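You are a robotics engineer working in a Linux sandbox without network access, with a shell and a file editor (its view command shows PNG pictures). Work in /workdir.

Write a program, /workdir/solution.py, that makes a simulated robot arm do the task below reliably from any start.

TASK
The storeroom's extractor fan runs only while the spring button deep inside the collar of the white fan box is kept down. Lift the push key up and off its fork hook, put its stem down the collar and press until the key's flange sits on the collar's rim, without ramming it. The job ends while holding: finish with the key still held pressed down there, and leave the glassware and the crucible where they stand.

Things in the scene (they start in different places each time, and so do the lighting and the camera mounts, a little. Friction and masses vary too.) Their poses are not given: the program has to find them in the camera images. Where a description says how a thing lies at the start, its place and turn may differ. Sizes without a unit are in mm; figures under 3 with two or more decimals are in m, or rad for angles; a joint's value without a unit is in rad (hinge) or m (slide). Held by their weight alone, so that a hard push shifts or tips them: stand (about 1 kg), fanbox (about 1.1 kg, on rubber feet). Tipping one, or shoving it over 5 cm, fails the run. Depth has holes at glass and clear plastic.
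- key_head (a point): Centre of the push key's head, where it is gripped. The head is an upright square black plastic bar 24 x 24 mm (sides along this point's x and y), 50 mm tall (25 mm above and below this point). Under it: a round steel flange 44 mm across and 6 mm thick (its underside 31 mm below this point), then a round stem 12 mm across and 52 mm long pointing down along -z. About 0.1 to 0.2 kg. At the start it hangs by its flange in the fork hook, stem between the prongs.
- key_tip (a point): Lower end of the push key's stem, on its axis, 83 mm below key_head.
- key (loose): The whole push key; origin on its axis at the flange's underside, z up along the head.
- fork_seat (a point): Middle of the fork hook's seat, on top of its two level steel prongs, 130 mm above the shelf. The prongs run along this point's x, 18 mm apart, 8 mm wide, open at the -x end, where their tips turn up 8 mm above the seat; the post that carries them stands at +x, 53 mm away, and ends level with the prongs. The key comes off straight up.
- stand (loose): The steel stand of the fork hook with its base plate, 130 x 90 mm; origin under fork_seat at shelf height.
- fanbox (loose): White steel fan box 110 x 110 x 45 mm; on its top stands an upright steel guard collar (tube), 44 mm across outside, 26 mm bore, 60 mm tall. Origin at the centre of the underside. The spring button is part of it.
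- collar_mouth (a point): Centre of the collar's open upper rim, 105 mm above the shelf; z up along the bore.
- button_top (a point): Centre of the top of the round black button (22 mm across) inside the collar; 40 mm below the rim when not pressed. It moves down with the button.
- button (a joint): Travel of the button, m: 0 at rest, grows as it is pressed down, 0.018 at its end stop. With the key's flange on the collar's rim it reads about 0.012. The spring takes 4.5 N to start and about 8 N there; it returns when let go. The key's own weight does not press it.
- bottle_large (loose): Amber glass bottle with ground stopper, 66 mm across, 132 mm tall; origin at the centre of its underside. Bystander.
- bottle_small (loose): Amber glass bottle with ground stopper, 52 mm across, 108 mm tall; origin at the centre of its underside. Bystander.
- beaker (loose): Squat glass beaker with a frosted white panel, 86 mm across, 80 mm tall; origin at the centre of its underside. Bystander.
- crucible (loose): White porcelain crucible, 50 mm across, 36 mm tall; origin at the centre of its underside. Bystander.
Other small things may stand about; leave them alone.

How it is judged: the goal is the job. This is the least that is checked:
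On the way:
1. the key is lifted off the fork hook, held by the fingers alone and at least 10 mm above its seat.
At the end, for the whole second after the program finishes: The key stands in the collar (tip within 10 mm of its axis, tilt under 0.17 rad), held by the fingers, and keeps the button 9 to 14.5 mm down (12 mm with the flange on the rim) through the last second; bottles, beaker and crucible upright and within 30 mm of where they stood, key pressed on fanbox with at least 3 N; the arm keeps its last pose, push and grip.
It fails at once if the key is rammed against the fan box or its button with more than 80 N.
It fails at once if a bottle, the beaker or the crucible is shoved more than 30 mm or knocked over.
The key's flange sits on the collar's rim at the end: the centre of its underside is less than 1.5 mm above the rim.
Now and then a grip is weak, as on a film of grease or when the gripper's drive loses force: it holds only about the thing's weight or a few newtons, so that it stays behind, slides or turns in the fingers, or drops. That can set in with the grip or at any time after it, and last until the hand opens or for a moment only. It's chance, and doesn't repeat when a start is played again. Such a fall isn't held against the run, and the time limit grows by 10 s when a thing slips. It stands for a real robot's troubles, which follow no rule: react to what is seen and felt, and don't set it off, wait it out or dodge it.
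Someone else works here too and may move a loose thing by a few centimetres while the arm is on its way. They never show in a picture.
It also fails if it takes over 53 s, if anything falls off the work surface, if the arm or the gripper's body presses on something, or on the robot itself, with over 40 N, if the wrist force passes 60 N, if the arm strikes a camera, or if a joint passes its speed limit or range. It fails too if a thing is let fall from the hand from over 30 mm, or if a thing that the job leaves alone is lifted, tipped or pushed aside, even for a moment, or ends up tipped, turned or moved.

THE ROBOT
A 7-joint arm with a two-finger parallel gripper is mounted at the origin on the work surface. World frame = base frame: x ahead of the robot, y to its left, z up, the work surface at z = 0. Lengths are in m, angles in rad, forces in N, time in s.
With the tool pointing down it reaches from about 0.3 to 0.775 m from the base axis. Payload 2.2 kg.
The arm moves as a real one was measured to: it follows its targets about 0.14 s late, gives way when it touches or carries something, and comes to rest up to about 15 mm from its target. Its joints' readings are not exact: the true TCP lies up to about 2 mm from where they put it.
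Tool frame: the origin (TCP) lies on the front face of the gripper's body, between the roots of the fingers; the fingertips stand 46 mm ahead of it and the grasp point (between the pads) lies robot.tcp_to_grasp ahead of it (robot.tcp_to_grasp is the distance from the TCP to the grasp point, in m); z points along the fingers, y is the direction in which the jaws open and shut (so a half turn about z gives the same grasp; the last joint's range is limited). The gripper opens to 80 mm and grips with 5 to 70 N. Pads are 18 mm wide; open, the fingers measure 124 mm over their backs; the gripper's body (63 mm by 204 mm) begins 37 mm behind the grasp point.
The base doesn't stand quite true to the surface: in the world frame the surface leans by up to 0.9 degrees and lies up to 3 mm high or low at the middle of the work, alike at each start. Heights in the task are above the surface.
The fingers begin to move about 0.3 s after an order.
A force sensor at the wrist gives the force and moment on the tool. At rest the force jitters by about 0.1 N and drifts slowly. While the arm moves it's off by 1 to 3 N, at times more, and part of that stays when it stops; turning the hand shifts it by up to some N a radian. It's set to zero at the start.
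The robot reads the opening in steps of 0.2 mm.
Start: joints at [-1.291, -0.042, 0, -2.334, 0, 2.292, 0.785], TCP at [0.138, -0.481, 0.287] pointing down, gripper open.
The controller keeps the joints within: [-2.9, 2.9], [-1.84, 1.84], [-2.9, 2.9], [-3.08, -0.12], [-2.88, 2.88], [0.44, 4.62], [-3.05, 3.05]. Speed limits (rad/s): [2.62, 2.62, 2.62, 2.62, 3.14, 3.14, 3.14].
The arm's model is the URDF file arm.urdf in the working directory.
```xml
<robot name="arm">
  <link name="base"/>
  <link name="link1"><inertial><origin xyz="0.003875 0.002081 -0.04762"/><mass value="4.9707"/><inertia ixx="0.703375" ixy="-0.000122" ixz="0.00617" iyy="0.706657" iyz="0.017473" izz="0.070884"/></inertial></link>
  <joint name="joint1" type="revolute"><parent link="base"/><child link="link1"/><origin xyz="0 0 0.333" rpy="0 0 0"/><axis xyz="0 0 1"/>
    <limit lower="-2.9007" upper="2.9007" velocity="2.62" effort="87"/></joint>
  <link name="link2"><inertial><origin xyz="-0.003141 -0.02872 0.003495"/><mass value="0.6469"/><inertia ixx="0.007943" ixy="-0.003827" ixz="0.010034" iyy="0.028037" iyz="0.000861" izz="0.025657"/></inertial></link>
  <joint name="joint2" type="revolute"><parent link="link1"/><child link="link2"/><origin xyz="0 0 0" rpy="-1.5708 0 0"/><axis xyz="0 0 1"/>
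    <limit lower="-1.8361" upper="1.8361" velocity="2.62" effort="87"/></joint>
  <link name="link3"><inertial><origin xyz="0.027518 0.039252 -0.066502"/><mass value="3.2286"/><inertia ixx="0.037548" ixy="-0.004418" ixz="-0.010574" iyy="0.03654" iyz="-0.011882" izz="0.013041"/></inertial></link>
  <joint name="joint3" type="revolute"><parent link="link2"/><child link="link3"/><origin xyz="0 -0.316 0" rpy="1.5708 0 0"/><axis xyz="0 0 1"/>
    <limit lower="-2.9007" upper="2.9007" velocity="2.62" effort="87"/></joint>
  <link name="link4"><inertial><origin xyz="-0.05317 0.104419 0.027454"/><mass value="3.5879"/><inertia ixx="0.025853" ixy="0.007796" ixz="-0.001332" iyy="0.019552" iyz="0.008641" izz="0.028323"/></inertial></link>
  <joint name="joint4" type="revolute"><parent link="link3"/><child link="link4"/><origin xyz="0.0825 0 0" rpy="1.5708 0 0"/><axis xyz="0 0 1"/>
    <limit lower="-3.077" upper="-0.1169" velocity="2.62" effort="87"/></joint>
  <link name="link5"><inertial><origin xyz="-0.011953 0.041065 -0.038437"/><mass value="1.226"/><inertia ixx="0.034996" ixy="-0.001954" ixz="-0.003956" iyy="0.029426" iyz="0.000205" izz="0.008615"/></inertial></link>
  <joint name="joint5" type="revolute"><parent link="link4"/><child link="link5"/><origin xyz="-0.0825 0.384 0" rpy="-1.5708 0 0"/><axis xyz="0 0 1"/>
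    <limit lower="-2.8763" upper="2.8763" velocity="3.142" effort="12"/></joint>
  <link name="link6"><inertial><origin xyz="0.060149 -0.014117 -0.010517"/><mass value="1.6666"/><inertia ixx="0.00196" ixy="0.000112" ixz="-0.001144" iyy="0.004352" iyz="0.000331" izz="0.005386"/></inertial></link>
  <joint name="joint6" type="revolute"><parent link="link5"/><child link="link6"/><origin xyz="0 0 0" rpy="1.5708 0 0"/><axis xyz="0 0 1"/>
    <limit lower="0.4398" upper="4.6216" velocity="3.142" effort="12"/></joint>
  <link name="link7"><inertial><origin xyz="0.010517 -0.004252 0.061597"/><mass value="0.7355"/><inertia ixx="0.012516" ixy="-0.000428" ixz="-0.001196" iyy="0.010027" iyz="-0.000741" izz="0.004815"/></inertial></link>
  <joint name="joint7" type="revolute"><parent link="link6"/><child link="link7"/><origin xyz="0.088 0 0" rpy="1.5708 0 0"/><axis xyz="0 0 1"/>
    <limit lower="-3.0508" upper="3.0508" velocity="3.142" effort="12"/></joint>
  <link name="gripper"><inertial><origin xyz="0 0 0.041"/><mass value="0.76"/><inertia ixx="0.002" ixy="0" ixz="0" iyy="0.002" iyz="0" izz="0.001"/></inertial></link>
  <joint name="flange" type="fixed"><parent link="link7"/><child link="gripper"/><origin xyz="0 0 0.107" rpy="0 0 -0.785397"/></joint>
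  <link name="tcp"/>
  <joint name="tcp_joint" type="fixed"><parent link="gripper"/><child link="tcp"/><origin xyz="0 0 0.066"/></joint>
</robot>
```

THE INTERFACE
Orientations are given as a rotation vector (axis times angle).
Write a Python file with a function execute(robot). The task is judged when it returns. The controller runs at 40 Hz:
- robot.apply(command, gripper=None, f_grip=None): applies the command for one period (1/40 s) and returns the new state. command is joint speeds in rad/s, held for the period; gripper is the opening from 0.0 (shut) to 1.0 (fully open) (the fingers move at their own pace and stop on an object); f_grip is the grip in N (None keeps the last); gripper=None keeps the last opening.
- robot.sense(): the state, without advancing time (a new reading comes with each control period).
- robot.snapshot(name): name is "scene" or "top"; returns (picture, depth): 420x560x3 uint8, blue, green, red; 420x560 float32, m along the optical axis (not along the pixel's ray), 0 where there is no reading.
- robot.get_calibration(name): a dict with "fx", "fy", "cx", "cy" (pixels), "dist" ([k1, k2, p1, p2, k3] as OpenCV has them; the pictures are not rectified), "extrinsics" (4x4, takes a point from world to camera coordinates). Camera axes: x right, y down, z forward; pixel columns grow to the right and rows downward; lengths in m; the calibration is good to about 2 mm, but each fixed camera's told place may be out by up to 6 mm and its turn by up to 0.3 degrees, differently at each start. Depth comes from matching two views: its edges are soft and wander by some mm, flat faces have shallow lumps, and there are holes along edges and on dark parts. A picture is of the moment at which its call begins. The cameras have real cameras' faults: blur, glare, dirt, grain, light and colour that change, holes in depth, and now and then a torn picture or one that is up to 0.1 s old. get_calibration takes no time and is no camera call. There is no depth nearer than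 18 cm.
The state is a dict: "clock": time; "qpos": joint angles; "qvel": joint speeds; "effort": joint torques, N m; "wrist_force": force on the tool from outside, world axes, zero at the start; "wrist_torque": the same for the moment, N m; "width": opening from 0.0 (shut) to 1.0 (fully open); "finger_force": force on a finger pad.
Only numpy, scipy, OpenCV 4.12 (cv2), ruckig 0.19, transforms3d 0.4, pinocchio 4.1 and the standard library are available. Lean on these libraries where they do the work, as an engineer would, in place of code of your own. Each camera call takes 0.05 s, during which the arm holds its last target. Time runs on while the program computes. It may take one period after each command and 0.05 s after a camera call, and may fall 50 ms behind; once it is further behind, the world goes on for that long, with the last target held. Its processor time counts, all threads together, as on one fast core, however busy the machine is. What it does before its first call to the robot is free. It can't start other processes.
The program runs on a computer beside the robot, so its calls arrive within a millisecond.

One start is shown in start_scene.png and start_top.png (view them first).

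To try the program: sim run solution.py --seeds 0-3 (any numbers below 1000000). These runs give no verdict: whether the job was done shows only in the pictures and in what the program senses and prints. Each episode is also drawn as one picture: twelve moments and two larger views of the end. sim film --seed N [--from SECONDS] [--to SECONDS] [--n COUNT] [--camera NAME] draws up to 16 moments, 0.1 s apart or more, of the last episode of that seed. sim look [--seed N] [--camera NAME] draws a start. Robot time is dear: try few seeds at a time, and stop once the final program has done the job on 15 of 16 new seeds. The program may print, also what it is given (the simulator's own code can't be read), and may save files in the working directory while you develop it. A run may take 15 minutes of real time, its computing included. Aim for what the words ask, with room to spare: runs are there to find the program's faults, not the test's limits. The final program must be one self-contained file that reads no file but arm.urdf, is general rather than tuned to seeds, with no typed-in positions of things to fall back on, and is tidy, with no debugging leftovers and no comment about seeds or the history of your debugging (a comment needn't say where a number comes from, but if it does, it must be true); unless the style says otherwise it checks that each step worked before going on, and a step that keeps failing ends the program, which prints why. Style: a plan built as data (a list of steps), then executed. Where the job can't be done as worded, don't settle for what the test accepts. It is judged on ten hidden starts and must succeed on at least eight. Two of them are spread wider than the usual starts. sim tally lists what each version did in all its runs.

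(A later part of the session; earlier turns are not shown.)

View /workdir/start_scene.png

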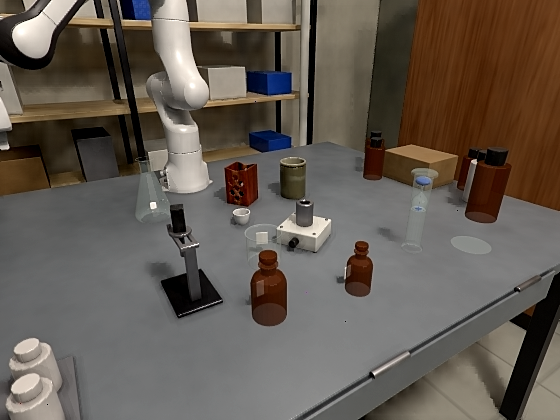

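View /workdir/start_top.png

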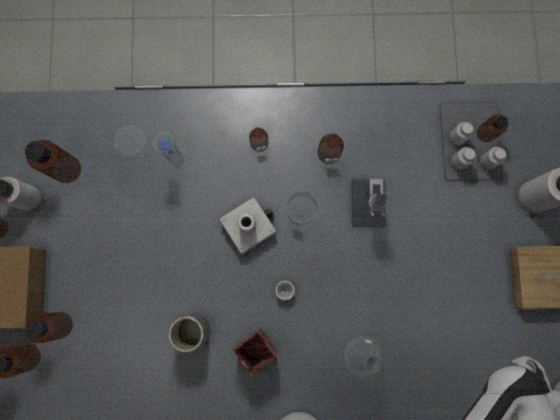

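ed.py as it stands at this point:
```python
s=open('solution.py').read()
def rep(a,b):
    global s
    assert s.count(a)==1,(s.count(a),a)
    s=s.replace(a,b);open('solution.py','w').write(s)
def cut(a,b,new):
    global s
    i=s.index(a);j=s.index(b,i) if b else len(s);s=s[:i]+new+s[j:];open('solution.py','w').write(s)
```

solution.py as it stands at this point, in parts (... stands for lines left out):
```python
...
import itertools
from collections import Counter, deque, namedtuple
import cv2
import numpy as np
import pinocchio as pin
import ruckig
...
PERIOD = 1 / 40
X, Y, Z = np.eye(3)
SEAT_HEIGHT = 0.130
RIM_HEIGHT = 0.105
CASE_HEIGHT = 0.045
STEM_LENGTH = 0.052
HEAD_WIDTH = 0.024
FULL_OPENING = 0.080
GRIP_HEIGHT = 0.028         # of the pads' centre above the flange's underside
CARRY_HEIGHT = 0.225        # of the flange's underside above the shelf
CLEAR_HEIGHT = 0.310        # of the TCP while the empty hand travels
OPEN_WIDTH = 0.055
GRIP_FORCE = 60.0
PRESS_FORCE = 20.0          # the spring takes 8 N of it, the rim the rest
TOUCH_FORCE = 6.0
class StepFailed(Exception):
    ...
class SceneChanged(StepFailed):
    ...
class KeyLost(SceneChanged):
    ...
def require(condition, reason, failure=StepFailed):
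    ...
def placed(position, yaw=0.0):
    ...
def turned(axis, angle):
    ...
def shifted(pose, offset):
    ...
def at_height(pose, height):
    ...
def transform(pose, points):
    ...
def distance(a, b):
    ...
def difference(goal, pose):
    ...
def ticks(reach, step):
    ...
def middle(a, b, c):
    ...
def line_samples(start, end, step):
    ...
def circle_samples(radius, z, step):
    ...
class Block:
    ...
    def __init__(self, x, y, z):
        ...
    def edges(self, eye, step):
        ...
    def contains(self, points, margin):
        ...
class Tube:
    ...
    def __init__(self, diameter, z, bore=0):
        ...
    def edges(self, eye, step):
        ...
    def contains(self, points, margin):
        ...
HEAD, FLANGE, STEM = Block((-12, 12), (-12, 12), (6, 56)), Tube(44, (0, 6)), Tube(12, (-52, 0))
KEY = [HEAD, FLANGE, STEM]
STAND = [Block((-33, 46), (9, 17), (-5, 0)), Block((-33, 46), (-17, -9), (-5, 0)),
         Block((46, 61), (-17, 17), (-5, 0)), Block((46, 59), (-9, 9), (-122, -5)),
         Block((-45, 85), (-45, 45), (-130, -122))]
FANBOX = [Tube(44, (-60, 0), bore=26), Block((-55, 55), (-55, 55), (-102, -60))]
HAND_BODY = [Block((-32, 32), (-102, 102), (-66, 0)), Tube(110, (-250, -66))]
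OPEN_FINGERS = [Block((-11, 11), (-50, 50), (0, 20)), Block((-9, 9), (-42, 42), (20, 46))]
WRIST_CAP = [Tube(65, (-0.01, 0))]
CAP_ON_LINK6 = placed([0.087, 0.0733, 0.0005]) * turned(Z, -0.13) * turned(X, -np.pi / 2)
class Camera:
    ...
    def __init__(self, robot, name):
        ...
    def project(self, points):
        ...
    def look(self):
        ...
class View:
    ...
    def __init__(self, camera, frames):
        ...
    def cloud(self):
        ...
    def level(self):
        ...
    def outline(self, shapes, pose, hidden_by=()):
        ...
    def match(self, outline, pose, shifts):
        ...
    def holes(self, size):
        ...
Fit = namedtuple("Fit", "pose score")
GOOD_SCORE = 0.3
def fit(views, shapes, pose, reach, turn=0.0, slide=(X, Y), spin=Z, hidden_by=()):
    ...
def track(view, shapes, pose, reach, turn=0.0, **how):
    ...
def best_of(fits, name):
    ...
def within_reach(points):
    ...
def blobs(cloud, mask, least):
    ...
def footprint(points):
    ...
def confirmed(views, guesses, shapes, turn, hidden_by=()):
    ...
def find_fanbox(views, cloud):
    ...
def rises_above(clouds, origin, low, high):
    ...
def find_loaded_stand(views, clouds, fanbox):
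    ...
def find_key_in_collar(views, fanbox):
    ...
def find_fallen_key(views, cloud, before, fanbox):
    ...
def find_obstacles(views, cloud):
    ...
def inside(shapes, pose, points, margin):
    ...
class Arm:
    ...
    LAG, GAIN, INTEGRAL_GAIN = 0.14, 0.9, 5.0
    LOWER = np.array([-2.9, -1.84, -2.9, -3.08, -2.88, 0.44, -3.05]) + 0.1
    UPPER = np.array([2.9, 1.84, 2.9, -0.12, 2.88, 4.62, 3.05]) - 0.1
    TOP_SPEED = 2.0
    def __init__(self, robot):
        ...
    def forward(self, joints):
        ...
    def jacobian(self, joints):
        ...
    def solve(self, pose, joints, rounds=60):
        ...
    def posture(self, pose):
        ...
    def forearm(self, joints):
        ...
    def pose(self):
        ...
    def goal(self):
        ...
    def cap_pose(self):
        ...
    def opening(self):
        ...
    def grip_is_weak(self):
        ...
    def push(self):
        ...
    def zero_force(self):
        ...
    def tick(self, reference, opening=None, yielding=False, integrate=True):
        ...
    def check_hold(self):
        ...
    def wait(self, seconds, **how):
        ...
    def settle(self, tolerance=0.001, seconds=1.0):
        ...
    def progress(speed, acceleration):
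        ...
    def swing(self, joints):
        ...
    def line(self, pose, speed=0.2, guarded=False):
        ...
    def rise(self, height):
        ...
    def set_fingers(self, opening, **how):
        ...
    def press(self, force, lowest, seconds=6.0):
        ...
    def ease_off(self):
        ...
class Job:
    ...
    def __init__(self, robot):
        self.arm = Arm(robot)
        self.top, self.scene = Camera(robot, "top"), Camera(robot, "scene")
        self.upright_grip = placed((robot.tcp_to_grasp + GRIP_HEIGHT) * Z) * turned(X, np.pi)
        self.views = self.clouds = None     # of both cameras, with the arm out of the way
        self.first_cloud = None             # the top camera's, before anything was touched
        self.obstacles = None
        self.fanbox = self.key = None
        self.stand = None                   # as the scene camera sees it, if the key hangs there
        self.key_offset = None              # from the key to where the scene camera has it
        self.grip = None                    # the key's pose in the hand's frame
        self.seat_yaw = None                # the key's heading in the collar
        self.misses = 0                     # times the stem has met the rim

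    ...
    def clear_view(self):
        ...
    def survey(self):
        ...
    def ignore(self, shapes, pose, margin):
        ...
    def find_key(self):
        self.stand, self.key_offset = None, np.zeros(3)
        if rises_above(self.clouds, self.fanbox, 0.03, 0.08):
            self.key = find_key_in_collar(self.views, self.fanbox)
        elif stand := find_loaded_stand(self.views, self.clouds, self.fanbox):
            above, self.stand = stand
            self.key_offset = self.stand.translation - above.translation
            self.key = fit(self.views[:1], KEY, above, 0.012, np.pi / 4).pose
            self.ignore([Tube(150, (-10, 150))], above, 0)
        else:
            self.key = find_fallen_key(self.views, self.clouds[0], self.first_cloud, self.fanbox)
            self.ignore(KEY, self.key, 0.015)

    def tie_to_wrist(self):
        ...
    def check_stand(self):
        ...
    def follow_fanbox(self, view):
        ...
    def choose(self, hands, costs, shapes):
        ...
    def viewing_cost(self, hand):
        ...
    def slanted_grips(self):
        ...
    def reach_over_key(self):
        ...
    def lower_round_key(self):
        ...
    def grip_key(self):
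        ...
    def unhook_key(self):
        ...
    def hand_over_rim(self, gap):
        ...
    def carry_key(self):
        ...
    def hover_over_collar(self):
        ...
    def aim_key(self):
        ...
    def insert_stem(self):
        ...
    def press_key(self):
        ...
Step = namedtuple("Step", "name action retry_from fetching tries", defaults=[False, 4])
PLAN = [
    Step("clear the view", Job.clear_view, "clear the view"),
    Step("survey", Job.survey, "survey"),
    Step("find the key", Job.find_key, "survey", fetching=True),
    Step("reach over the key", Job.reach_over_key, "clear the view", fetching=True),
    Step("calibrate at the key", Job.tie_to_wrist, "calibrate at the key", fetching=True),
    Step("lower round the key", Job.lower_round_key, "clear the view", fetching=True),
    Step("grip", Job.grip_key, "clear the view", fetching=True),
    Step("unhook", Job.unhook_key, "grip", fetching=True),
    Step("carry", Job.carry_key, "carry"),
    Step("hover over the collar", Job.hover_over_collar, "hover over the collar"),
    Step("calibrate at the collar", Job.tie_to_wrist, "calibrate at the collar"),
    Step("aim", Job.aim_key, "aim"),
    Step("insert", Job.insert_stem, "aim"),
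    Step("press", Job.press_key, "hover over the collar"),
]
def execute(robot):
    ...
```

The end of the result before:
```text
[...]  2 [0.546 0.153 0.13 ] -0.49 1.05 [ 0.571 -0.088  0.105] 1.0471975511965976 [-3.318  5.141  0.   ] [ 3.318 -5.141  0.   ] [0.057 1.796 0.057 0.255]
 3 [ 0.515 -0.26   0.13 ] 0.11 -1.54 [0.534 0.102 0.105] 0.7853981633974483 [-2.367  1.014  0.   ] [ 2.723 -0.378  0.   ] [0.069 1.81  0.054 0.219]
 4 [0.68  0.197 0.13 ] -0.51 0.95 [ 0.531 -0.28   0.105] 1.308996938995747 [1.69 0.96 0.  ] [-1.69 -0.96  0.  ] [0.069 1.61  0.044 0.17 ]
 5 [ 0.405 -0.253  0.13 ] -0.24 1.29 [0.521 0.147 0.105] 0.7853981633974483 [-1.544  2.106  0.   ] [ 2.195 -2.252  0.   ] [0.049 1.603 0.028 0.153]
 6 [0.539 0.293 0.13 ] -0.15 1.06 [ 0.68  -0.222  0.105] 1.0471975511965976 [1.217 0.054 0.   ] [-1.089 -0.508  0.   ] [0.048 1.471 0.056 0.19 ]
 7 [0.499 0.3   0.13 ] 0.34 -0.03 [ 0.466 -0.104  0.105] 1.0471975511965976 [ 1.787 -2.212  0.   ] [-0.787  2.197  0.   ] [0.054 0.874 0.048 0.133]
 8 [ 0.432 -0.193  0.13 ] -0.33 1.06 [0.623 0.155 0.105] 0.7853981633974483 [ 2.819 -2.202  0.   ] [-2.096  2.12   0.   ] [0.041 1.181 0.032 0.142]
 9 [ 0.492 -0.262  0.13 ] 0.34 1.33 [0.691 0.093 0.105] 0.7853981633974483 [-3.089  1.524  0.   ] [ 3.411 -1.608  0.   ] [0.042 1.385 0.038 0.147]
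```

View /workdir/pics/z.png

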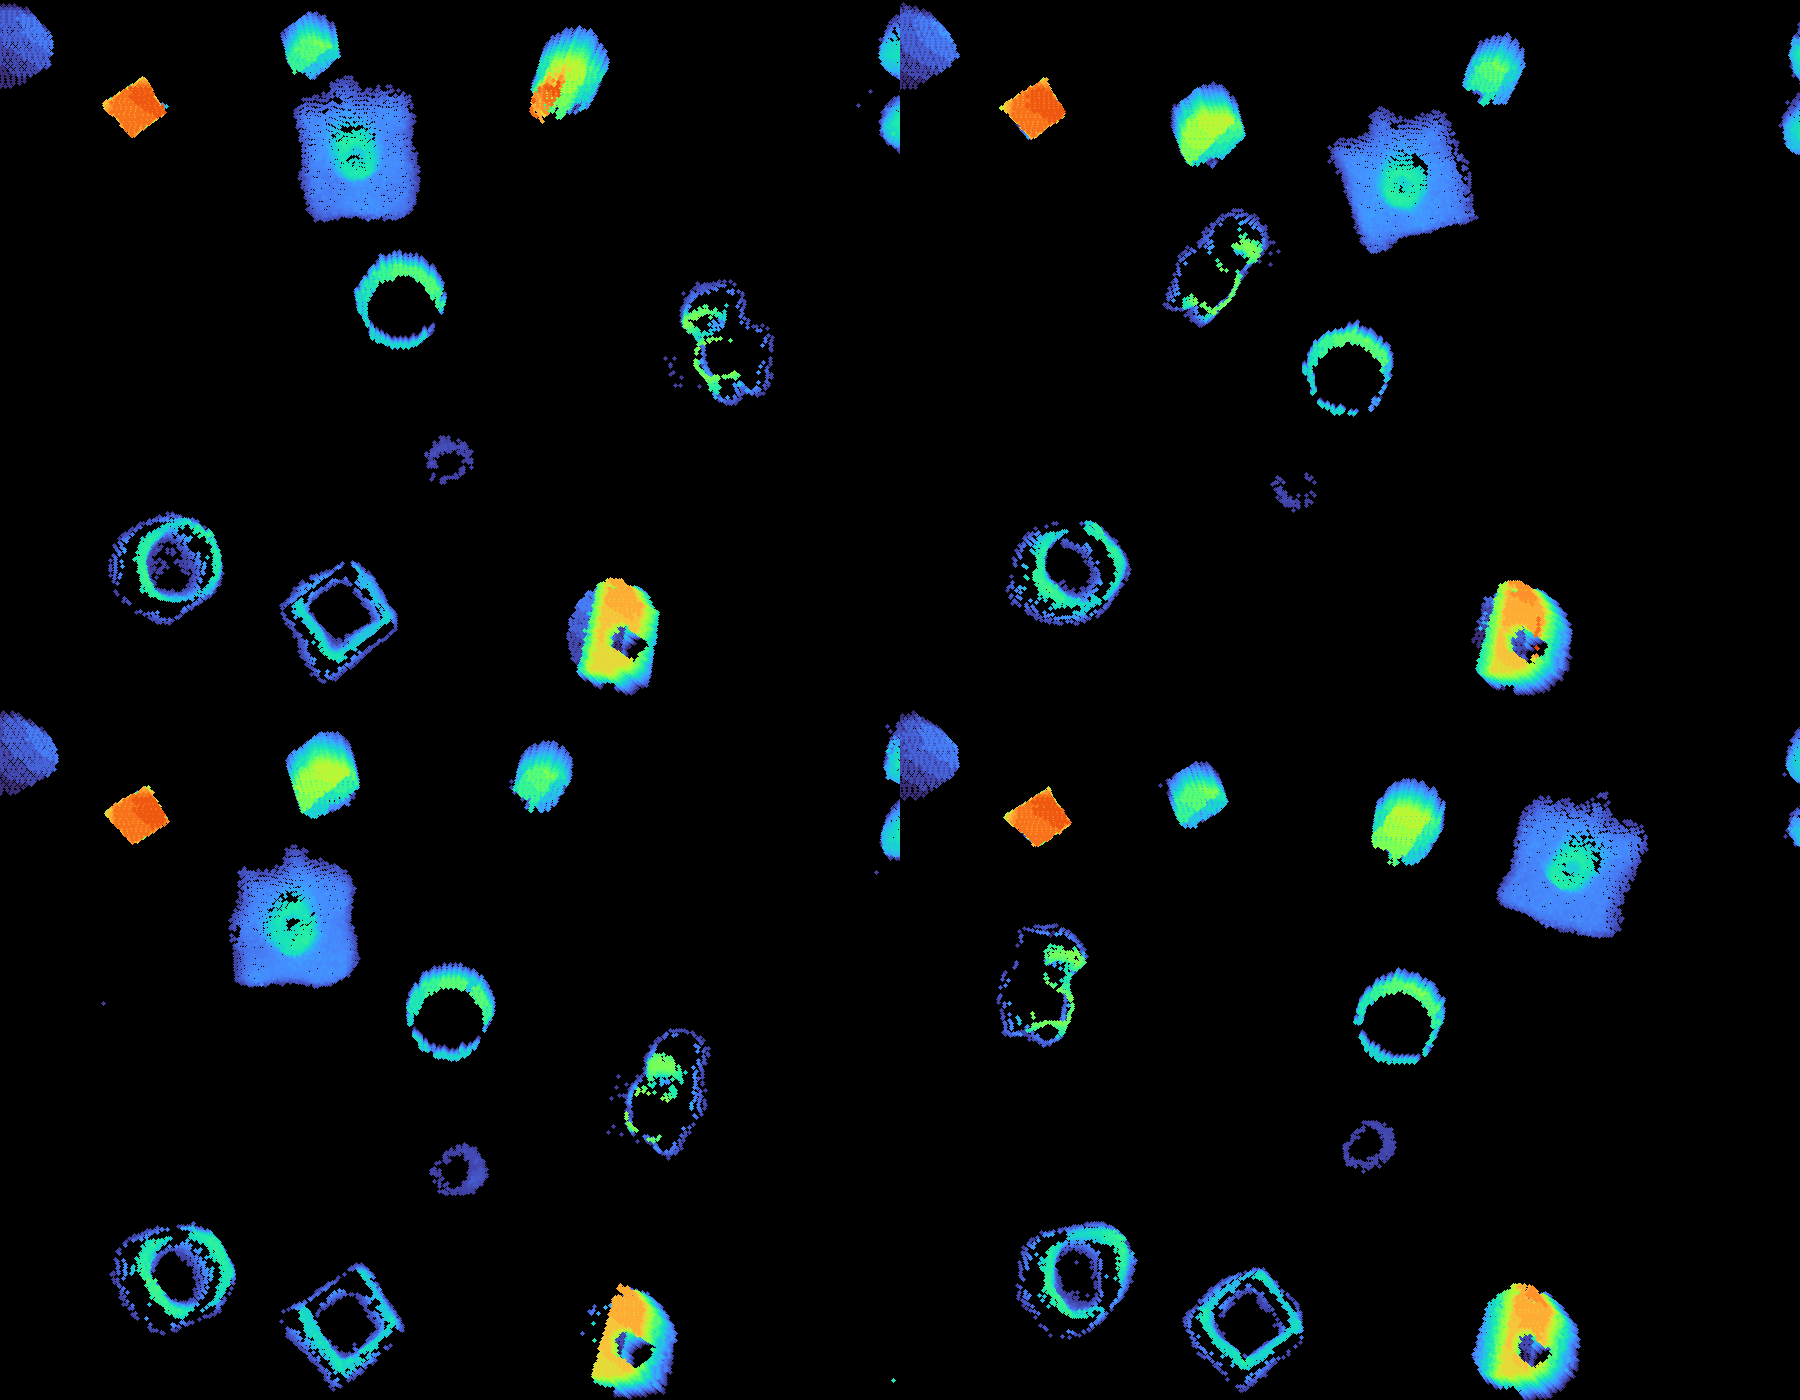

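```bash
cd /workdir; python3 - <<'E'
from ed import *
rep('''            self.ignore([Tube(150, (-10, 150))], above, 0)
''','''            self.ignore([Tube(150, (-10, 150))], above, 0)
            edges = [points for shape in STAND[:4] for points, _ in shape.edges(Z, 0.005)]
            self.fork_points = transform(above, np.vstack(edges))
''')
rep('''            self.ignore(KEY, self.key, 0.015)
''','''            self.ignore(KEY, self.key, 0.015)
            self.obstacles = np.vstack([self.obstacles, self.fork_points])
''')
rep('''        self.obstacles = None
''','''        self.obstacles = None
        self.fork_points = np.empty((0, 3))  # the empty fork is too thin to show in the depth
''')
E
cat > x_drop.py <<'E'
def INJECT(s,g,f):
    t=s.r.sense()['clock']
    if CTX['step']==WHEN and 'done' not in CTX and t-CTX['t0']>DELAY:
        CTX['done']=t;print('INJECT at',t)
    if 'done' in CTX and 'over' not in CTX:
        if MODE=='drop':
            if t-CTX['done']<.3:return .45,f
            CTX['over']=1;return 0.,f
        if g is not None and g>.35:CTX['over']=1
        else:return g,5.
    return g,f
E
F='clear the view  |survey  |find the key  |reach over|calibrate at|hover over|fit top n=1| carry |n=5'
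cat solution.py wrap.py > dev.py; sim run dev.py --seeds 8-9 | grep -v -E "$F" | cut -c1-170
(cat solution.py wrap.py x_drop.py; echo "WHEN='carry';DELAY=1.55;MODE='drop'") > dev.py; sim run dev.py --seeds 4-5 | cut -c1-170
```

```text
seed 8: ran (24.24 s, 1.37 s of it while the program computed)
  peaks (forces smoothed over 0.04 s; joint_speed as a share of its limit): {'wrist_N': 17.6, 'joint_speed': 0.46}; upsets: ['fanbox was moved 16 mm at 15.0 s']
  printed:
      box [ 466.5 -103.5  105. ]
          fit top n=3 score 0.50 d [ 0.7 -0.3  0. ] local [ 0.5 -0.5  0. ] rot [  0.    0.  -21.4]
        7.7 lower round the key      p [501.4 297.5 193.8] e [ 0.8  0.4 -1.6] F [5.1 0.6 0. ] w 54.9 ff 0
        8.5 grip                     p [501.6 297.7 195.3] e [ 1.   0.7 -0.1] F [ 5.3  0.2 -0.5] w 23.6 ff 60
          fit scene n=1 score 0.62 d [0. 0. 2.] local [-0. -0.  2.] rot [-0.  0. -0.]
          fit scene n=1 score 0.62 d [0. 0. 2.] local [-0. -0.  2.] rot [-0.  0. -0.]
        9.9 unhook                   p [499.3 296.6 221.7] e [-1.3 -0.5  1.3] F [ 5.5  0.3 -1.3] w 23.6 ff 60
          fit scene n=2 score 0.63 d [-0.2  0.1  0. ] local [-0.2  0.2  0. ] rot [0. 0. 0.]
          fit scene n=2 score 0.63 d [0. 0. 0.] local [0. 0. 0.] rot [0. 0. 0.]
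          fit scene n=2 score 0.55 d [-1.  -1.7  3.2] local [-2.   0.   3.2] rot [ 0.   3.1 -0. ]
          fit scene n=2 score 0.55 d [-1.  -1.7  3.3] local [-2.   0.   3.3] rot [ 0.   3.1 -0. ]
          fit scene n=2 score 0.28 d [4.1 5.7 0. ] local [5. 5. 0.] rot [0. 0. 0.]
          fit scene n=2 score 0.60 d [ 9.5 12.3  0. ] local [11.3 10.7  0. ] rot [0. 0. 0.]
          fit scene n=2 score 0.60 d [ 9.4 12.7  0. ] local [11.3 11.   0. ] rot [ 0.   0.  -0.8]
    The fan box has been moved by 16 mm.
          fit scene n=2 score 0.60 d [-1.  -1.7 -1.5] local [-2.   0.  -1.5] rot [ 0.  -3.1 -0. ]
          fit scene n=2 score 0.61 d [-1.2 -2.  -1.7] local [-2.3 -0.  -1.7] rot [ 0.  -3.1 -0. ]
          fit scene n=2 score 0.61 d [-0.7  0.1  0. ] local [-0.7  0.2  0. ] rot [0. 0. 0.]
          fit scene n=2 score 0.61 d [-0.7  0.2  0. ] local [-0.7  0.3  0. ] rot [0. 0. 0.]
          fit scene n=2 score 0.68 d [0.3 0.4 1.3] local [0.5 0.  1.3] rot [ 0.   0.8 -0. ]
          fit scene n=2 score 0.67 d [-0. -0.  1.] local [-0.  0.  1.] rot [ 0.  0. -0.]
       17.9 aim                      p [478.7 -88.3 232.9] e [ 0.8 -1.   0.3] F [ 6.9  4.5 -1.6] w 23.6 ff 60
       19.4 insert                   p [477.8 -87.8 193.6] e [ 0.5  0.6 -1.8] F [ 6.7  4.8 -0.9] w 23.6 ff 60
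    Holding the key down with 18 N, +2.1 mm from the height at which the cameras put the rim.
       21.7 press                    p [478.3 -88.7 169.4] e [ 1.1 -0.3 27.9] F [ 2.9  5.9 16.9] w 23.6 ff 60
    END 43_6136 t=21.7 push 1s later [-4.1  0.9 18.5] w 23.6 ff 60 flange-rim by kinematics [ 1.5 -0.4  2. ]
seed 9: ran (24.27 s, 2.34 s of it while the program computed)
  peaks (forces smoothed over 0.04 s; joint_speed as a share of its limit): {'wrist_N': 17.13, 'joint_speed': 0.46}; upsets: ['fanbox was moved 22 mm at 14.1 s']
  printed:
      box [691.7  92.6 105. ]
          fit top n=3 score 0.53 d [ 0.3 -0.   0. ] local [ 0.3 -0.2  0. ] rot [  0.    0.  -28.3]
        7.5 lower round the key      p [ 489.2 -260.2  194.6] e [ 0.9 -0.6 -0.9] F [-4.1  2.1 -0.3] w 54.9 ff 0
        8.3 grip                     p [ 489.4 -260.3  195.3] e [ 1.1 -0.6 -0.1] F [-4.   2.  -0.4] w 23.4 ff 60
          fit scene n=1 score 0.53 d [0.  0.  3.5] local [0.  0.  3.5] rot [ 0. -0. -0.]
          fit scene n=1 score 0.53 d [0.  0.  3.3] local [0.  0.  3.3] rot [ 0. -0. -0.]
        9.6 unhook                   p [ 485.8 -258.   220.9] e [-2.4  1.6  0.5] F [-4.4  2.  -1.1] w 23.4 ff 60
          fit scene n=2 score 0.83 d [0. 0. 0.] local [0. 0. 0.] rot [0. 0. 0.]
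          fit scene n=2 score 0.83 d [0. 0. 0.] local [0. 0. 0.] rot [0. 0. 0.]
          fit scene n=2 score 1.05 d [-1.5 -1.5  0.2] local [-2.2 -0.   0.2] rot [ 0.  0. -0.]
          fit scene n=2 score 1.05 d [-1.4 -1.4  0.3] local [-2.   0.   0.3] rot [ 0.  0. -0.]
          fit scene n=2 score 0.28 d [-4.4 -5.5  0. ] local [-5. -5.  0.] rot [0. 0. 0.]
          fit scene n=2 score 0.86 d [-18.9 -10.6   0. ] local [-20.   -8.3   0. ] rot [0. 0. 0.]
          fit scene n=2 score 0.86 d [-18.9 -10.6   0. ] local [-20.   -8.3   0. ] rot [0.  0.  0.8]
    The fan box has been moved by 22 mm.
          fit scene n=2 score 0.98 d [0.4 0.4 0.3] local [ 0.5 -0.   0.3] rot [0. 0. 0.]
          fit scene n=2 score 0.97 d [0.5 0.5 0.3] local [ 0.7 -0.   0.3] rot [0. 0. 0.]
          fit scene n=2 score 0.85 d [0. 0. 0.] local [0. 0. 0.] rot [ 0.  0. -0.]
          fit scene n=2 score 0.85 d [0. 0. 0.] local [0. 0. 0.] rot [ 0.  0. -0.]
          fit scene n=2 score 0.94 d [-0.6 -0.6  0.3] local [-0.8 -0.   0.3] rot [0. 0. 0.]
          fit scene n=2 score 0.93 d [-0.7 -0.7 -0. ] local [-1.  0. -0.] rot [ 0.  -0.8  0. ]
       17.5 aim                      p [674.2  83.4 233.5] e [ 0.2  0.1 -0.4] F [-2.9  2.6 -1.3] w 23.4 ff 60
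       19.0 insert                   p [674.9  83.9 196.7] e [ 0.3  0.  -0.9] F [-3.2  2.9 -1.1] w 23.4 ff 60
    Holding the key down with 18 N, +0.2 mm from the height at which the cameras put the rim.
       21.7 press                    p [675.3  84.  169.8] e [ 0.7  0.1 34.4] F [-6.4  1.9 16.5] w 23.4 ff 60
    END 512_6221 t=21.7 push 1s later [-3.3 -0.4 18.2] w 23.4 ff 60 flange-rim by kinematics [0.9 0.2 0.2]
seed 8 drawn, picture: /workdir/pics/film_27_8.png
seed 9 drawn, picture: /workdir/pics/film_27_9.png
2 run
seed 4: ran (37.0 s, 15.9 s of it while the program computed)
  peaks (forces smoothed over 0.04 s; joint_speed as a share of its limit): {'wrist_N': 3.87, 'joint_speed': 0.47}
  printed:
        0.1 clear the view           p [ 138.1 -480.6  287.1] e [0. 0. 0.] F [-0. -0. -0.] w 80.0 ff 0
      box [ 530.6 -279.8  105. ]
        0.9 survey                   p [ 136.5 -478.3  284.6] e [0. 0. 0.] F [0.1 0.1 0.1] w 80.0 ff 0
          fit top n=5 score 0.47 d [-1.8 -7.7  0. ] local [-2.   7.7  0. ] rot [ 0.   0.  -0.8]
          fit scene n=5 score 0.46 d [-3.3 -0.5  0. ] local [2.7 2.  0. ] rot [ 0.  0. -0.]
          fit top n=5 score 0.53 d [-11.9  -1.2   0. ] local [-10.   -6.7   0. ] rot [ 0.   0.  -1.5]
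          fit scene n=5 score 0.64 d [-2.3 -0.6  0. ] local [-1.7 -1.7  0. ] rot [0. 0. 0.]
          fit top n=5 score 0.22 d [-11.5  -7.3   0. ] local [-11.5  -7.3   0. ] rot [0.  0.  7.6]
          fit top n=5 score 0.23 d [-0.6 -0.7  0. ] local [0.6 0.7 0. ] rot [ 0.   0.  13.8]
          fit top n=3 score 0.46 d [0. 0. 0.] local [0. 0. 0.] rot [ 0.   0.  -6.9]
        1.4 find the key             p [ 136.5 -478.3  284.6] e [0. 0. 0.] F [ 0.  -0.1 -0.1] w 80.0 ff 0
        4.2 reach over the key       p [682.9 196.8 290.4] e [ 1.2 -1.2  0.4] F [ 5.2  0.9 -0.4] w 54.9 ff 0
          fit top n=1 score 0.95 d [-3.3 -0.7  0. ] local [-3.4  0.3 -0.4] rot [0. 0. 0.]
        4.4 calibrate at the key     p [679.6 196.1 290.4] e [ 1.2 -1.2  0.4] F [5.3 0.5 0.1] w 54.9 ff 0
          fit scene n=5 score 0.62 d [-0.1 -0.1  0. ] local [ 0.  -0.2  0. ] rot [0. 0. 0.]
          fit scene n=5 score 0.62 d [-0.3  0.2  0. ] local [-0.3  0.   0. ] rot [0. 0. 0.]
          fit scene n=5 score 0.62 d [-0.4  0.2  0. ] local [-0.5 -0.   0. ] rot [0. 0. 0.]
          fit scene n=5 score 0.62 d [0. 0. 0.] local [0. 0. 0.] rot [0. 0. 0.]
        7.7 lower round the key      p [682.4 198.3 194.5] e [ 0.7  0.3 -0.9] F [ 5.2  1.  -0.1] w 54.9 ff 0
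        8.5 grip                     p [682.1 198.2 195.2] e [ 0.4  0.2 -0.2] F [ 5.4  1.1 -0.3] w 23.8 ff 59
          fit scene n=1 score 0.82 d [0.  0.  0.7] local [-0.   0.   0.7] rot [ 0.  0. -0.]
          fit scene n=1 score 0.81 d [0.  0.  0.7] local [-0.   0.   0.7] rot [ 0.  0. -0.]
        9.6 unhook                   p [679.5 197.8 219.7] e [-2.2 -0.2 -0.7] F [ 5.3  0.8 -0.9] w 23.8 ff 59
    INJECT at 11.175
    12.3 s, carry: the key slipped out of the fingers
       16.1 clear the view           p [ 140.9 -478.1  310.2] e [2.8 2.5 0.2] F [-0.  -0.   0.3] w 54.9 ff 0
      box [ 530.4 -280.1  105. ]
       16.8 survey                   p [ 140.9 -478.1  310.2] e [2.8 2.5 0.2] F [-0.2  0.1 -0.1] w 54.9 ff 0
          fit top n=5 score 0.18 d [-5.3  6.6  0. ] local [2.1 8.2 0. ] rot [0.  0.  9.2]
          fit top n=5 score 0.21 d [-3.5 20.1  0. ] local [-14.  -14.9   0. ] rot [0.  0.  8.4]
          fit top n=5 score 0.21 d [3.5 4.1 0. ] local [-2.3 -4.9  0. ] rot [ 0.   0.  23.7]
          fit top n=5 score 0.23 d [-9.6 15.7  0. ] local [-13.4  12.6   0. ] rot [ 0.  0. 13.]
          fit top n=3 score 0.34 d [16.9 -9.8  0. ] local [ 5.  -9.8 16.1] rot [ 39.4  -0.  -12.2]
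          fit top n=3 score 0.48 d [ 16.2 -14.7   0. ] local [ -3.1 -14.7  15.9] rot [-138.    -0.   -26.5]
          fit top n=3 score 0.22 d [-20.3   2.4   0. ] local [ -6.    2.4 -19.4] rot [ 52.5  -0.  -16.3]
          fit top n=3 score 0.16 d [-32.6 -13.5   0. ] local [  6.2 -13.5 -32. ] rot [-103.5    0.   -19.9]
       19.4 find the key             p [ 140.9 -478.1  310.2] e [2.8 2.5 0.2] F [-0.1 -0.   0. ] w 54.9 ff 0
    19.5 s, reach over the key: there is no room for the hand
       20.3 clear the view           p [ 138.3 -478.9  310.2] e [0.2 1.7 0.2] F [ 0.2 -0.   0. ] w 54.9 ff 0
      box [ 530.5 -280.1  105. ]
       20.8 survey                   p [ 138.3 -478.9  310.2] e [0.2 1.7 0.2] F [ 0.3  0.1 -0.1] w 54.9 ff 0
          fit top n=5 score 0.19 d [-0.3 -1.1  0. ] local [-0.8 -0.7  0. ] rot [  0.    0.  -18.3]
          fit top n=5 score 0.20 d [29.6 -0.3  0. ] local [-24.2  17.1   0. ] rot [  0.    0.  -19.9]
          fit top n=5 score 0.22 d [12.4  6.4  0. ] local [-11.8  -7.4   0. ] rot [ 0.   0.  23.7]
          fit top n=5 score 0.25 d [ 3.6 -6.7  0. ] local [ 4.1 -6.4  0. ] rot [ 0.   0.  13.8]
          fit scene n=5 score 0.31 d [ 1.9 -5.4  0. ] local [ 1.  -5.7  0. ] rot [0. 0. 0.]
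          fit top n=3 score 0.34 d [ 16.7 -10.    0. ] local [  4.9 -10.   15.9] rot [ 39.4  -0.  -12.2]
          fit top n=3 score 0.48 d [ 15.7 -15.2   0. ] local [ -3.  -15.2  15.4] rot [-138.    -0.   -26.5]
          fit top n=3 score 0.20 d [-27.1  -7.2   0. ] local [ -8.   -7.2 -25.9] rot [ 52.5  -0.  -16.3]
          fit top n=3 score 0.17 d [-28.   -1.1   0. ] local [  5.3  -1.1 -27.5] rot [58.5  0.  11.3]
       23.3 find the key             p [ 138.3 -478.9  310.2] e [0.2 1.7 0.2] F [0.2 0.2 0. ] w 54.9 ff 0
    23.4 s, reach over the key: there is no room for the hand
       24.2 clear the view           p [ 138.1 -480.1  310.3] e [-0.   0.4  0.3] F [0.4 0.1 0. ] w 54.9 ff 0
      box [ 530.5 -280.2  105. ]
       24.6 survey                   p [ 138.1 -480.1  310.3] e [-0.   0.4  0.3] F [0.1 0.3 0. ] w 54.9 ff 0
          fit top n=5 score 0.19 d [ 4.5 -1.3  0. ] local [ 3.2 -3.4  0. ] rot [  0.    0.  -13.8]
          fit top n=5 score 0.18 d [25.6 -0.4  0. ] local [-21.8  13.3   0. ] rot [  0.    0.  -15.3]
          fit top n=5 score 0.24 d [-1.3  0.8  0. ] local [ 1.3 -0.8  0. ] rot [ 0.  0. 16.]
          fit scene n=5 score 0.32 d [ 29.2 -15.    0. ] local [-24.7  21.7   0. ] rot [ 0.  0. -0.]
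          fit top n=5 score 0.23 d [-14.6  21.8   0. ] local [-15.3  21.3   0. ] rot [0.  0.  0.8]
          fit top n=3 score 0.34 d [ 15.3 -12.7   0. ] local [  4.5 -12.7  14.6] rot [ 38.7  -0.  -12. ]
          fit top n=3 score 0.49 d [ 15.1 -17.2   0. ] local [ -2.9 -17.2  14.8] rot [-139.5    0.   -26.8]
          fit top n=3 score 0.31 d [-16.5  20.8   0. ] local [ -4.9  20.8 -15.8] rot [117.5  -0.  -36.3]
          fit top n=3 score 0.38 d [-14.6  25.8   0. ] local [  2.8  25.8 -14.4] rot [119.3  -0.   22.9]
          fit top n=3 score 0.19 d [-22.1  -5.6   0. ] local [ -6.5  -5.6 -21.1] rot [ 52.5  -0.  -16.3]
          fit top n=3 score 0.18 d [-37.4   3.4   0. ] local [  7.1   3.4 -36.7] rot [145.5  -0.   28. ]
       28.7 find the key             p [ 138.1 -480.1  310.3] e [-0.   0.4  0.3] F [ 0.1  0.2 -0.1] w 54.9 ff 0
    28.8 s, reach over the key: there is no room for the hand
       29.6 clear the view           p [ 138.2 -480.8  309.8] e [ 0.1 -0.3 -0.2] F [-0.1  0.1  0.1] w 54.9 ff 0
      box [ 530.5 -280.2  105. ]
       30.1 survey                   p [ 138.2 -480.8  309.8] e [ 0.1 -0.3 -0.2] F [ 0.1  0.1 -0.1] w 54.9 ff 0
          fit top n=5 score 0.18 d [-6.6  8.2  0. ] local [5.3 9.1 0. ] rot [ 0.   0.  -6.9]
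          fit top n=5 score 0.21 d [ 1.5 18.2  0. ] local [-17.5  -5.    0. ] rot [ 0.   0.  -7.6]
          fit top n=5 score 0.24 d [-0.6  0.9  0. ] local [ 0.6 -0.9  0. ] rot [ 0.   0.  16.8]
          fit scene n=5 score 0.32 d [ 29.6 -15.2   0. ] local [-25.  22.   0.] rot [ 0.  0. -0.]
          fit top n=5 score 0.25 d [ 2.5 -5.1  0. ] local [ 2.8 -5.   0. ] rot [ 0.   0.  11.5]
          fit scene n=5 score 0.31 d [ 1.6 -5.8  0. ] local [ 0.7 -6.   0. ] rot [ 0.  0. -0.]
          fit top n=3 score 0.34 d [ 16.8 -12.3   0. ] local [  5.  -12.3  16.1] rot [ 38.7  -0.  -12. ]
          fit top n=3 score 0.48 d [ 16.4 -17.4   0. ] local [ -3.1 -17.4  16.1] rot [-138.    -0.   -26.5]
          fit top n=3 score 0.30 d [15.5 -5.9  0. ] local [ 4.6 -5.9 14.8] rot [119.   -0.  -36.8]
          fit top n=3 score 0.38 d [17.6 -1.2  0. ] local [-3.3 -1.2 17.3] rot [119.3  -0.   22.9]
          fit top n=3 score 0.30 d [-38.   17.3   0. ] local [-11.2  17.3 -36.3] rot [-139.4    0.    43.1]
          fit top n=3 score 0.33 d [-19.8  21.    0. ] local [  3.7  21.  -19.4] rot [-56.3  -0.  -10.8]
          fit top n=3 score 0.20 d [-34.4  14.7   0. ] local [-10.2  14.7 -32.9] rot [-39.4  -0.   12.2]
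          fit top n=3 score 0.18 d [-34.7  22.4   0. ] local [  6.6  22.4 -34.1] rot [133.5  -0.   25.7]
       33.9 find the key             p [ 138.2 -480.8  309.8] e [ 0.1 -0.3 -0.2] F [ 0.1  0.4 -0.1] w 54.9 ff 0
    34.0 s, reach over the key: there is no room for the hand
    Stopping: 'reach over the key' failed 4 times.
    END 405_6153 t=34.0 push 1s later [-5.3 -0.9 -0.2] w 54.9 ff 0 flange-rim by kinematics [-392.3 -200.7  139.4]
seed 5: ran (42.78 s, 21.56 s of it while the program computed)
  peaks (forces smoothed over 0.04 s; joint_speed as a share of its limit): {'wrist_N': 2.74, 'joint_speed': 0.47}
  printed:
        0.0 clear the view           p [ 138.1 -480.6  287.1] e [0. 0. 0.] F [0. 0. 0.] w 80.0 ff 0
      box [521.2 147.2 105. ]
        0.5 survey                   p [ 136.9 -478.7  283.7] e [0. 0. 0.] F [0. 0. 0.] w 80.0 ff 0
          fit top n=5 score 0.44 d [7.4 2.9 0. ] local [-6.6 -4.3  0. ] rot [ 0.   0.  -3.1]
          fit scene n=5 score 0.69 d [ 2.1 -2.6  0. ] local [-2.7  2.   0. ] rot [0. 0. 0.]
          fit top n=5 score 0.64 d [-4.1  6.7  0. ] local [-5.3  5.7  0. ] rot [ 0.   0.  -2.3]
          fit scene n=5 score 0.83 d [ 2.3 -1.9  0. ] local [ 2.7 -1.3  0. ] rot [0. 0. 0.]
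          fit top n=5 score 0.31 d [  4.2 -12.7   0. ] local [  3.1 -13.    0. ] rot [0.  0.  4.6]
          fit scene n=5 score 0.36 d [ 3.3 12.4  0. ] local [ 5.3 11.7  0. ] rot [0. 0. 0.]
          fit top n=5 score 0.27 d [11.3 10.8  0. ] local [-12.2  -9.7   0. ] rot [ 0.   0.  15.3]
          fit scene n=5 score 0.38 d [12.6 -7.1  0. ] local [-9.3 11.   0. ] rot [0. 0. 0.]
          fit top n=3 score 0.52 d [ 0.3 -0.1  0. ] local [ 0.3 -0.   0. ] rot [ 0.   0.  -2.3]
        0.9 find the key             p [ 136.9 -478.7  283.7] e [0. 0. 0.] F [ 0.2 -0.1 -0.1] w 80.0 ff 0
        3.0 reach over the key       p [ 400.6 -252.9  290.5] e [-2.4 -1.9  0.5] F [ 0.5 -4.5  0.1] w 54.9 ff 0
          fit top n=1 score 1.04 d [-0.7  3.   0. ] local [-2.2  2.2 -0.3] rot [ 0.  0. -0.]
        3.2 calibrate at the key     p [ 399.9 -249.9  290.5] e [-2.4 -1.9  0.5] F [ 0.3 -4.5 -0.1] w 54.9 ff 0
          fit scene n=5 score 0.85 d [ 0.1 -0.2  0. ] local [ 0.2 -0.2  0. ] rot [0. 0. 0.]
          fit scene n=5 score 0.85 d [-0.1 -0.3  0. ] local [ 0.  -0.3  0. ] rot [0. 0. 0.]
          fit scene n=5 score 0.83 d [ 0.6 -0.2  0. ] local [0.7 0.  0. ] rot [0. 0. 0.]
          fit scene n=5 score 0.83 d [ 0.6 -0.2  0. ] local [0.7 0.  0. ] rot [0. 0. 0.]
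        6.6 lower round the key      p [ 403.5 -251.6  193.6] e [ 0.6 -0.6 -1.8] F [ 0.5 -4.5 -0. ] w 54.9 ff 0
        7.3 grip                     p [ 403.9 -251.8  195.1] e [ 0.9 -0.8 -0.3] F [ 0.  -4.4 -1.1] w 23.4 ff 60
          fit scene n=1 score 0.46 d [0. 0. 3.] local [0. 0. 3.] rot [ 0. -0. -0.]
          fit scene n=1 score 0.46 d [0. 0. 3.] local [0. 0. 3.] rot [ 0. -0. -0.]
        8.8 unhook                   p [ 402.  -250.3  222. ] e [-1.   0.8  1.6] F [ 0.8 -4.2 -1. ] w 23.4 ff 60
    INJECT at 10.3167
    11.6 s, carry: the key slipped out of the fingers
       15.7 clear the view           p [ 143.5 -477.3  310.3] e [5.4 3.2 0.3] F [ 0.2 -0.1 -0.4] w 54.9 ff 0
      box [521.  147.2 105. ]
       16.3 survey                   p [ 143.5 -477.3  310.3] e [5.4 3.2 0.3] F [ 0.2 -0.1  0.1] w 54.9 ff 0
          fit top n=5 score 0.31 d [  5.2 -12.8   0. ] local [  3.8 -13.2   0. ] rot [0.  0.  3.8]
          fit scene n=5 score 0.35 d [ 0.  15.6  0. ] local [ 2.7 15.3  0. ] rot [ 0.  0. -0.]
          fit top n=5 score 0.27 d [12.  10.5  0. ] local [-13.   -9.2   0. ] rot [ 0.   0.  15.3]
          fit scene n=5 score 0.39 d [16.  -9.9  0. ] local [-11.3  15.    0. ] rot [ 0.  0. -0.]
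          fit top n=3 score 0.51 d [ 4.3 -1.5  0. ] local [ 1.3 -1.5  4.1] rot [ 43.8  -0.  -13.5]
          fit top n=3 score 0.56 d [ 5.7 -3.7  0. ] local [-1.1 -3.7  5.6] rot [-125.3   -0.   -24.1]
          fit top n=3 score 0.32 d [ 15.9 -29.9   0. ] local [  4.7 -29.9  15.2] rot [-133.6   -0.    41.3]
          fit top n=3 score 0.34 d [-3.9  2.9  0. ] local [ 0.7  2.9 -3.9] rot [-47.3  -0.   -9.1]
          fit top n=3 score 0.32 d [  5.6 -35.7   0. ] local [  1.7 -35.7   5.4] rot [ 78.1   0.  -24.2]
          fit top n=3 score 0.30 d [-20.    2.7   0. ] local [  3.8   2.7 -19.6] rot [-141.8    0.   -27.3]
          fit top n=3 score 0.19 d [-37.   7.   0.] local [-10.9   7.  -35.4] rot [168.6  -0.  -52.2]
          fit top n=3 score 0.18 d [-16.3   3.6   0. ] local [  3.1   3.6 -16. ] rot [-139.5    0.   -26.8]
       21.5 find the key             p [ 143.5 -477.3  310.3] e [5.4 3.2 0.3] F [ 0.1  0.1 -0.1] w 54.9 ff 0
    21.6 s, reach over the key: there is no room for the hand
       22.4 clear the view           p [ 138.9 -478.7  310.3] e [0.8 1.9 0.3] F [0.3 0.1 0.1] w 54.9 ff 0
      box [521.3 147.2 105. ]
       23.0 survey                   p [ 138.9 -478.7  310.3] e [0.8 1.9 0.3] F [-0.  -0.1  0.1] w 54.9 ff 0
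          fit top n=5 score 0.29 d [-19.4  12.9   0. ] local [-13.4  19.    0. ] rot [  0.    0.  -16.8]
          fit scene n=5 score 0.36 d [ 7.8 -5.4  0. ] local [ 7.3 -6.   0. ] rot [0. 0. 0.]
          fit top n=5 score 0.29 d [-17.2  19.7   0. ] local [  8.9 -24.6   0. ] rot [  0.    0.  -23.7]
          fit scene n=5 score 0.42 d [ 17.5 -11.1   0. ] local [-18.   10.3   0. ] rot [0. 0. 0.]
          fit top n=5 score 0.31 d [  4.5 -13.8   0. ] local [  4.2 -13.9   0. ] rot [0.  0.  8.4]
          fit scene n=5 score 0.34 d [5.8 9.4 0. ] local [7.3 8.3 0. ] rot [ 0.  0. -0.]
          fit top n=5 score 0.27 d [-0.6  3.6  0. ] local [ 0.5 -3.6  0. ] rot [ 0.   0.  14.5]
          fit scene n=5 score 0.37 d [23.2 -1.1  0. ] local [-22.    7.3   0. ] rot [0. 0. 0.]
          fit top n=3 score 0.52 d [ 6.7 -4.7  0. ] local [ 2.  -4.7  6.4] rot [ 43.8  -0.  -13.5]
          fit top n=3 score 0.57 d [ 8.2 -7.1  0. ] local [-1.5 -7.1  8. ] rot [-125.3   -0.   -24.1]
          fit top n=3 score 0.30 d [-6.6  4.   0. ] local [-2.   4.  -6.3] rot [-54.   -0.   16.7]
          fit top n=3 score 0.31 d [24.1 10.8  0. ] local [-4.6 10.8 23.7] rot [-145.5   -0.   -28. ]
          fit top n=3 score 0.19 d [-31.3  12.7   0. ] local [ -9.2  12.7 -29.9] rot [-167.9   -0.    51.9]
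          fit top n=3 score 0.19 d [-34.9  19.7   0. ] local [  6.6  19.7 -34.3] rot [151.5  -0.   29.1]
       26.6 find the key             p [ 138.9 -478.7  310.3] e [0.8 1.9 0.3] F [ 0.1 -0.3  0. ] w 54.9 ff 0
    26.7 s, reach over the key: there is no room for the hand
       27.5 clear the view           p [ 137.9 -479.7  310.7] e [-0.2  0.9  0.7] F [ 0.1  0.  -0. ] w 54.9 ff 0
      box [521.3 147.1 105. ]
       28.1 survey                   p [ 137.9 -479.7  310.7] e [-0.2  0.9  0.7] F [ 0.2 -0.3 -0.1] w 54.9 ff 0
          fit top n=5 score 0.18 d [ 12.5 -15.4   0. ] local [-18.5  -7.3   0. ] rot [ 0.   0.  -5.3]
          fit top n=5 score 0.18 d [-15.7  11.8   0. ] local [-16.  -11.5   0. ] rot [ 0.   0.  23.7]
          fit top n=5 score 0.31 d [  5.4 -12.5   0. ] local [  4.7 -12.8   0. ] rot [0.  0.  6.9]
          fit scene n=5 score 0.36 d [7.3 8.4 0. ] local [8.7 7.  0. ] rot [0. 0. 0.]
          fit top n=5 score 0.27 d [12.4 12.6  0. ] local [-13.1 -11.9   0. ] rot [ 0.  0. 16.]
          fit scene n=5 score 0.38 d [12.4 -8.4  0. ] local [-9. 12.  0.] rot [ 0.  0. -0.]
          fit top n=3 score 0.50 d [ 3.9 -1.   0. ] local [ 1.1 -1.   3.7] rot [ 43.1  -0.  -13.3]
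          fit top n=3 score 0.57 d [ 5.7 -3.7  0. ] local [-1.1 -3.7  5.6] rot [-125.3   -0.   -24.1]
          fit top n=3 score 0.38 d [-32.4   4.2   0. ] local [ -9.6   4.2 -30.9] rot [27.7  0.  -8.6]
          fit top n=3 score 0.31 d [-29.5   3.1   0. ] local [  5.6   3.1 -29. ] rot [-149.3   -0.   -28.7]
          fit top n=3 score 0.19 d [-36.4  12.7   0. ] local [-10.8  12.7 -34.8] rot [-168.6   -0.    52.2]
          fit top n=3 score 0.19 d [-39.2  20.1   0. ] local [  7.4  20.1 -38.5] rot [152.3  -0.   29.3]
       33.8 find the key             p [ 137.9 -479.7  310.7] e [-0.2  0.9  0.7] F [-0.1 -0.2  0.1] w 54.9 ff 0
    33.9 s, reach over the key: there is no room for the hand
       34.7 clear the view           p [ 138.  -480.7  309.9] e [-0.1 -0.1 -0.1] F [ 0.2 -0.3 -0.2] w 54.9 ff 0
      box [521.2 147.  105. ]
       35.3 survey                   p [ 138.  -480.7  309.9] e [-0.1 -0.1 -0.1] F [ 0.1 -0.1 -0. ] w 54.9 ff 0
          fit top n=5 score 0.23 d [-19.2 -17.6   0. ] local [-15.9  20.6   0. ] rot [  0.    0.  -19.9]
          fit top n=5 score 0.18 d [-5.6 -5.8  0. ] local [ 5.3 -6.1  0. ] rot [  0.    0.  -19.1]
          fit top n=5 score 0.30 d [  3.8 -12.    0. ] local [  2.3 -12.4   0. ] rot [0.  0.  4.6]
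          fit scene n=5 score 0.36 d [11.5  0.3  0. ] local [11.3 -2.   0. ] rot [ 0.  0. -0.]
          fit top n=5 score 0.27 d [10.8 10.4  0. ] local [-12.  -9.   0.] rot [ 0.   0.  14.5]
          fit scene n=5 score 0.37 d [  5.1 -21.3   0. ] local [ 3.  21.7  0. ] rot [ 0.  0. -0.]
          fit top n=3 score 0.51 d [ 4.2 -2.8  0. ] local [ 1.2 -2.8  4. ] rot [ 43.8  -0.  -13.5]
          fit top n=3 score 0.56 d [ 5.8 -5.8  0. ] local [-1.1 -5.8  5.7] rot [-125.3   -0.   -24.1]
          fit top n=3 score 0.34 d [ 20.1 -31.    0. ] local [  5.9 -31.   19.2] rot [-133.6   -0.    41.3]
          fit top n=3 score 0.34 d [0.1 2.1 0. ] local [-0.   2.1  0.1] rot [-47.3  -0.   -9.1]
          fit top n=3 score 0.19 d [-28.   16.7   0. ] local [ -8.3  16.7 -26.7] rot [-171.5    0.    53.1]
          fit top n=3 score 0.18 d [-32.1  21.5   0. ] local [  6.1  21.5 -31.5] rot [150.8   0.   29. ]
       39.8 find the key             p [ 138.  -480.7  309.9] e [-0.1 -0.1 -0.1] F [ 0.  0. -0.] w 54.9 ff 0
    39.9 s, reach over the key: there is no room for the hand
    Stopping: 'reach over the key' failed 4 times.
    END 391_6046 t=39.9 push 1s later [-0.2  4.  -0.3] w 54.9 ff 0 flange-rim by kinematics [-383.2 -627.7  139.5]
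seed 4 drawn, picture: /workdir/pics/film_29_4.png
seed 5 drawn, picture: /workdir/pics/film_29_5.png
2 run
```

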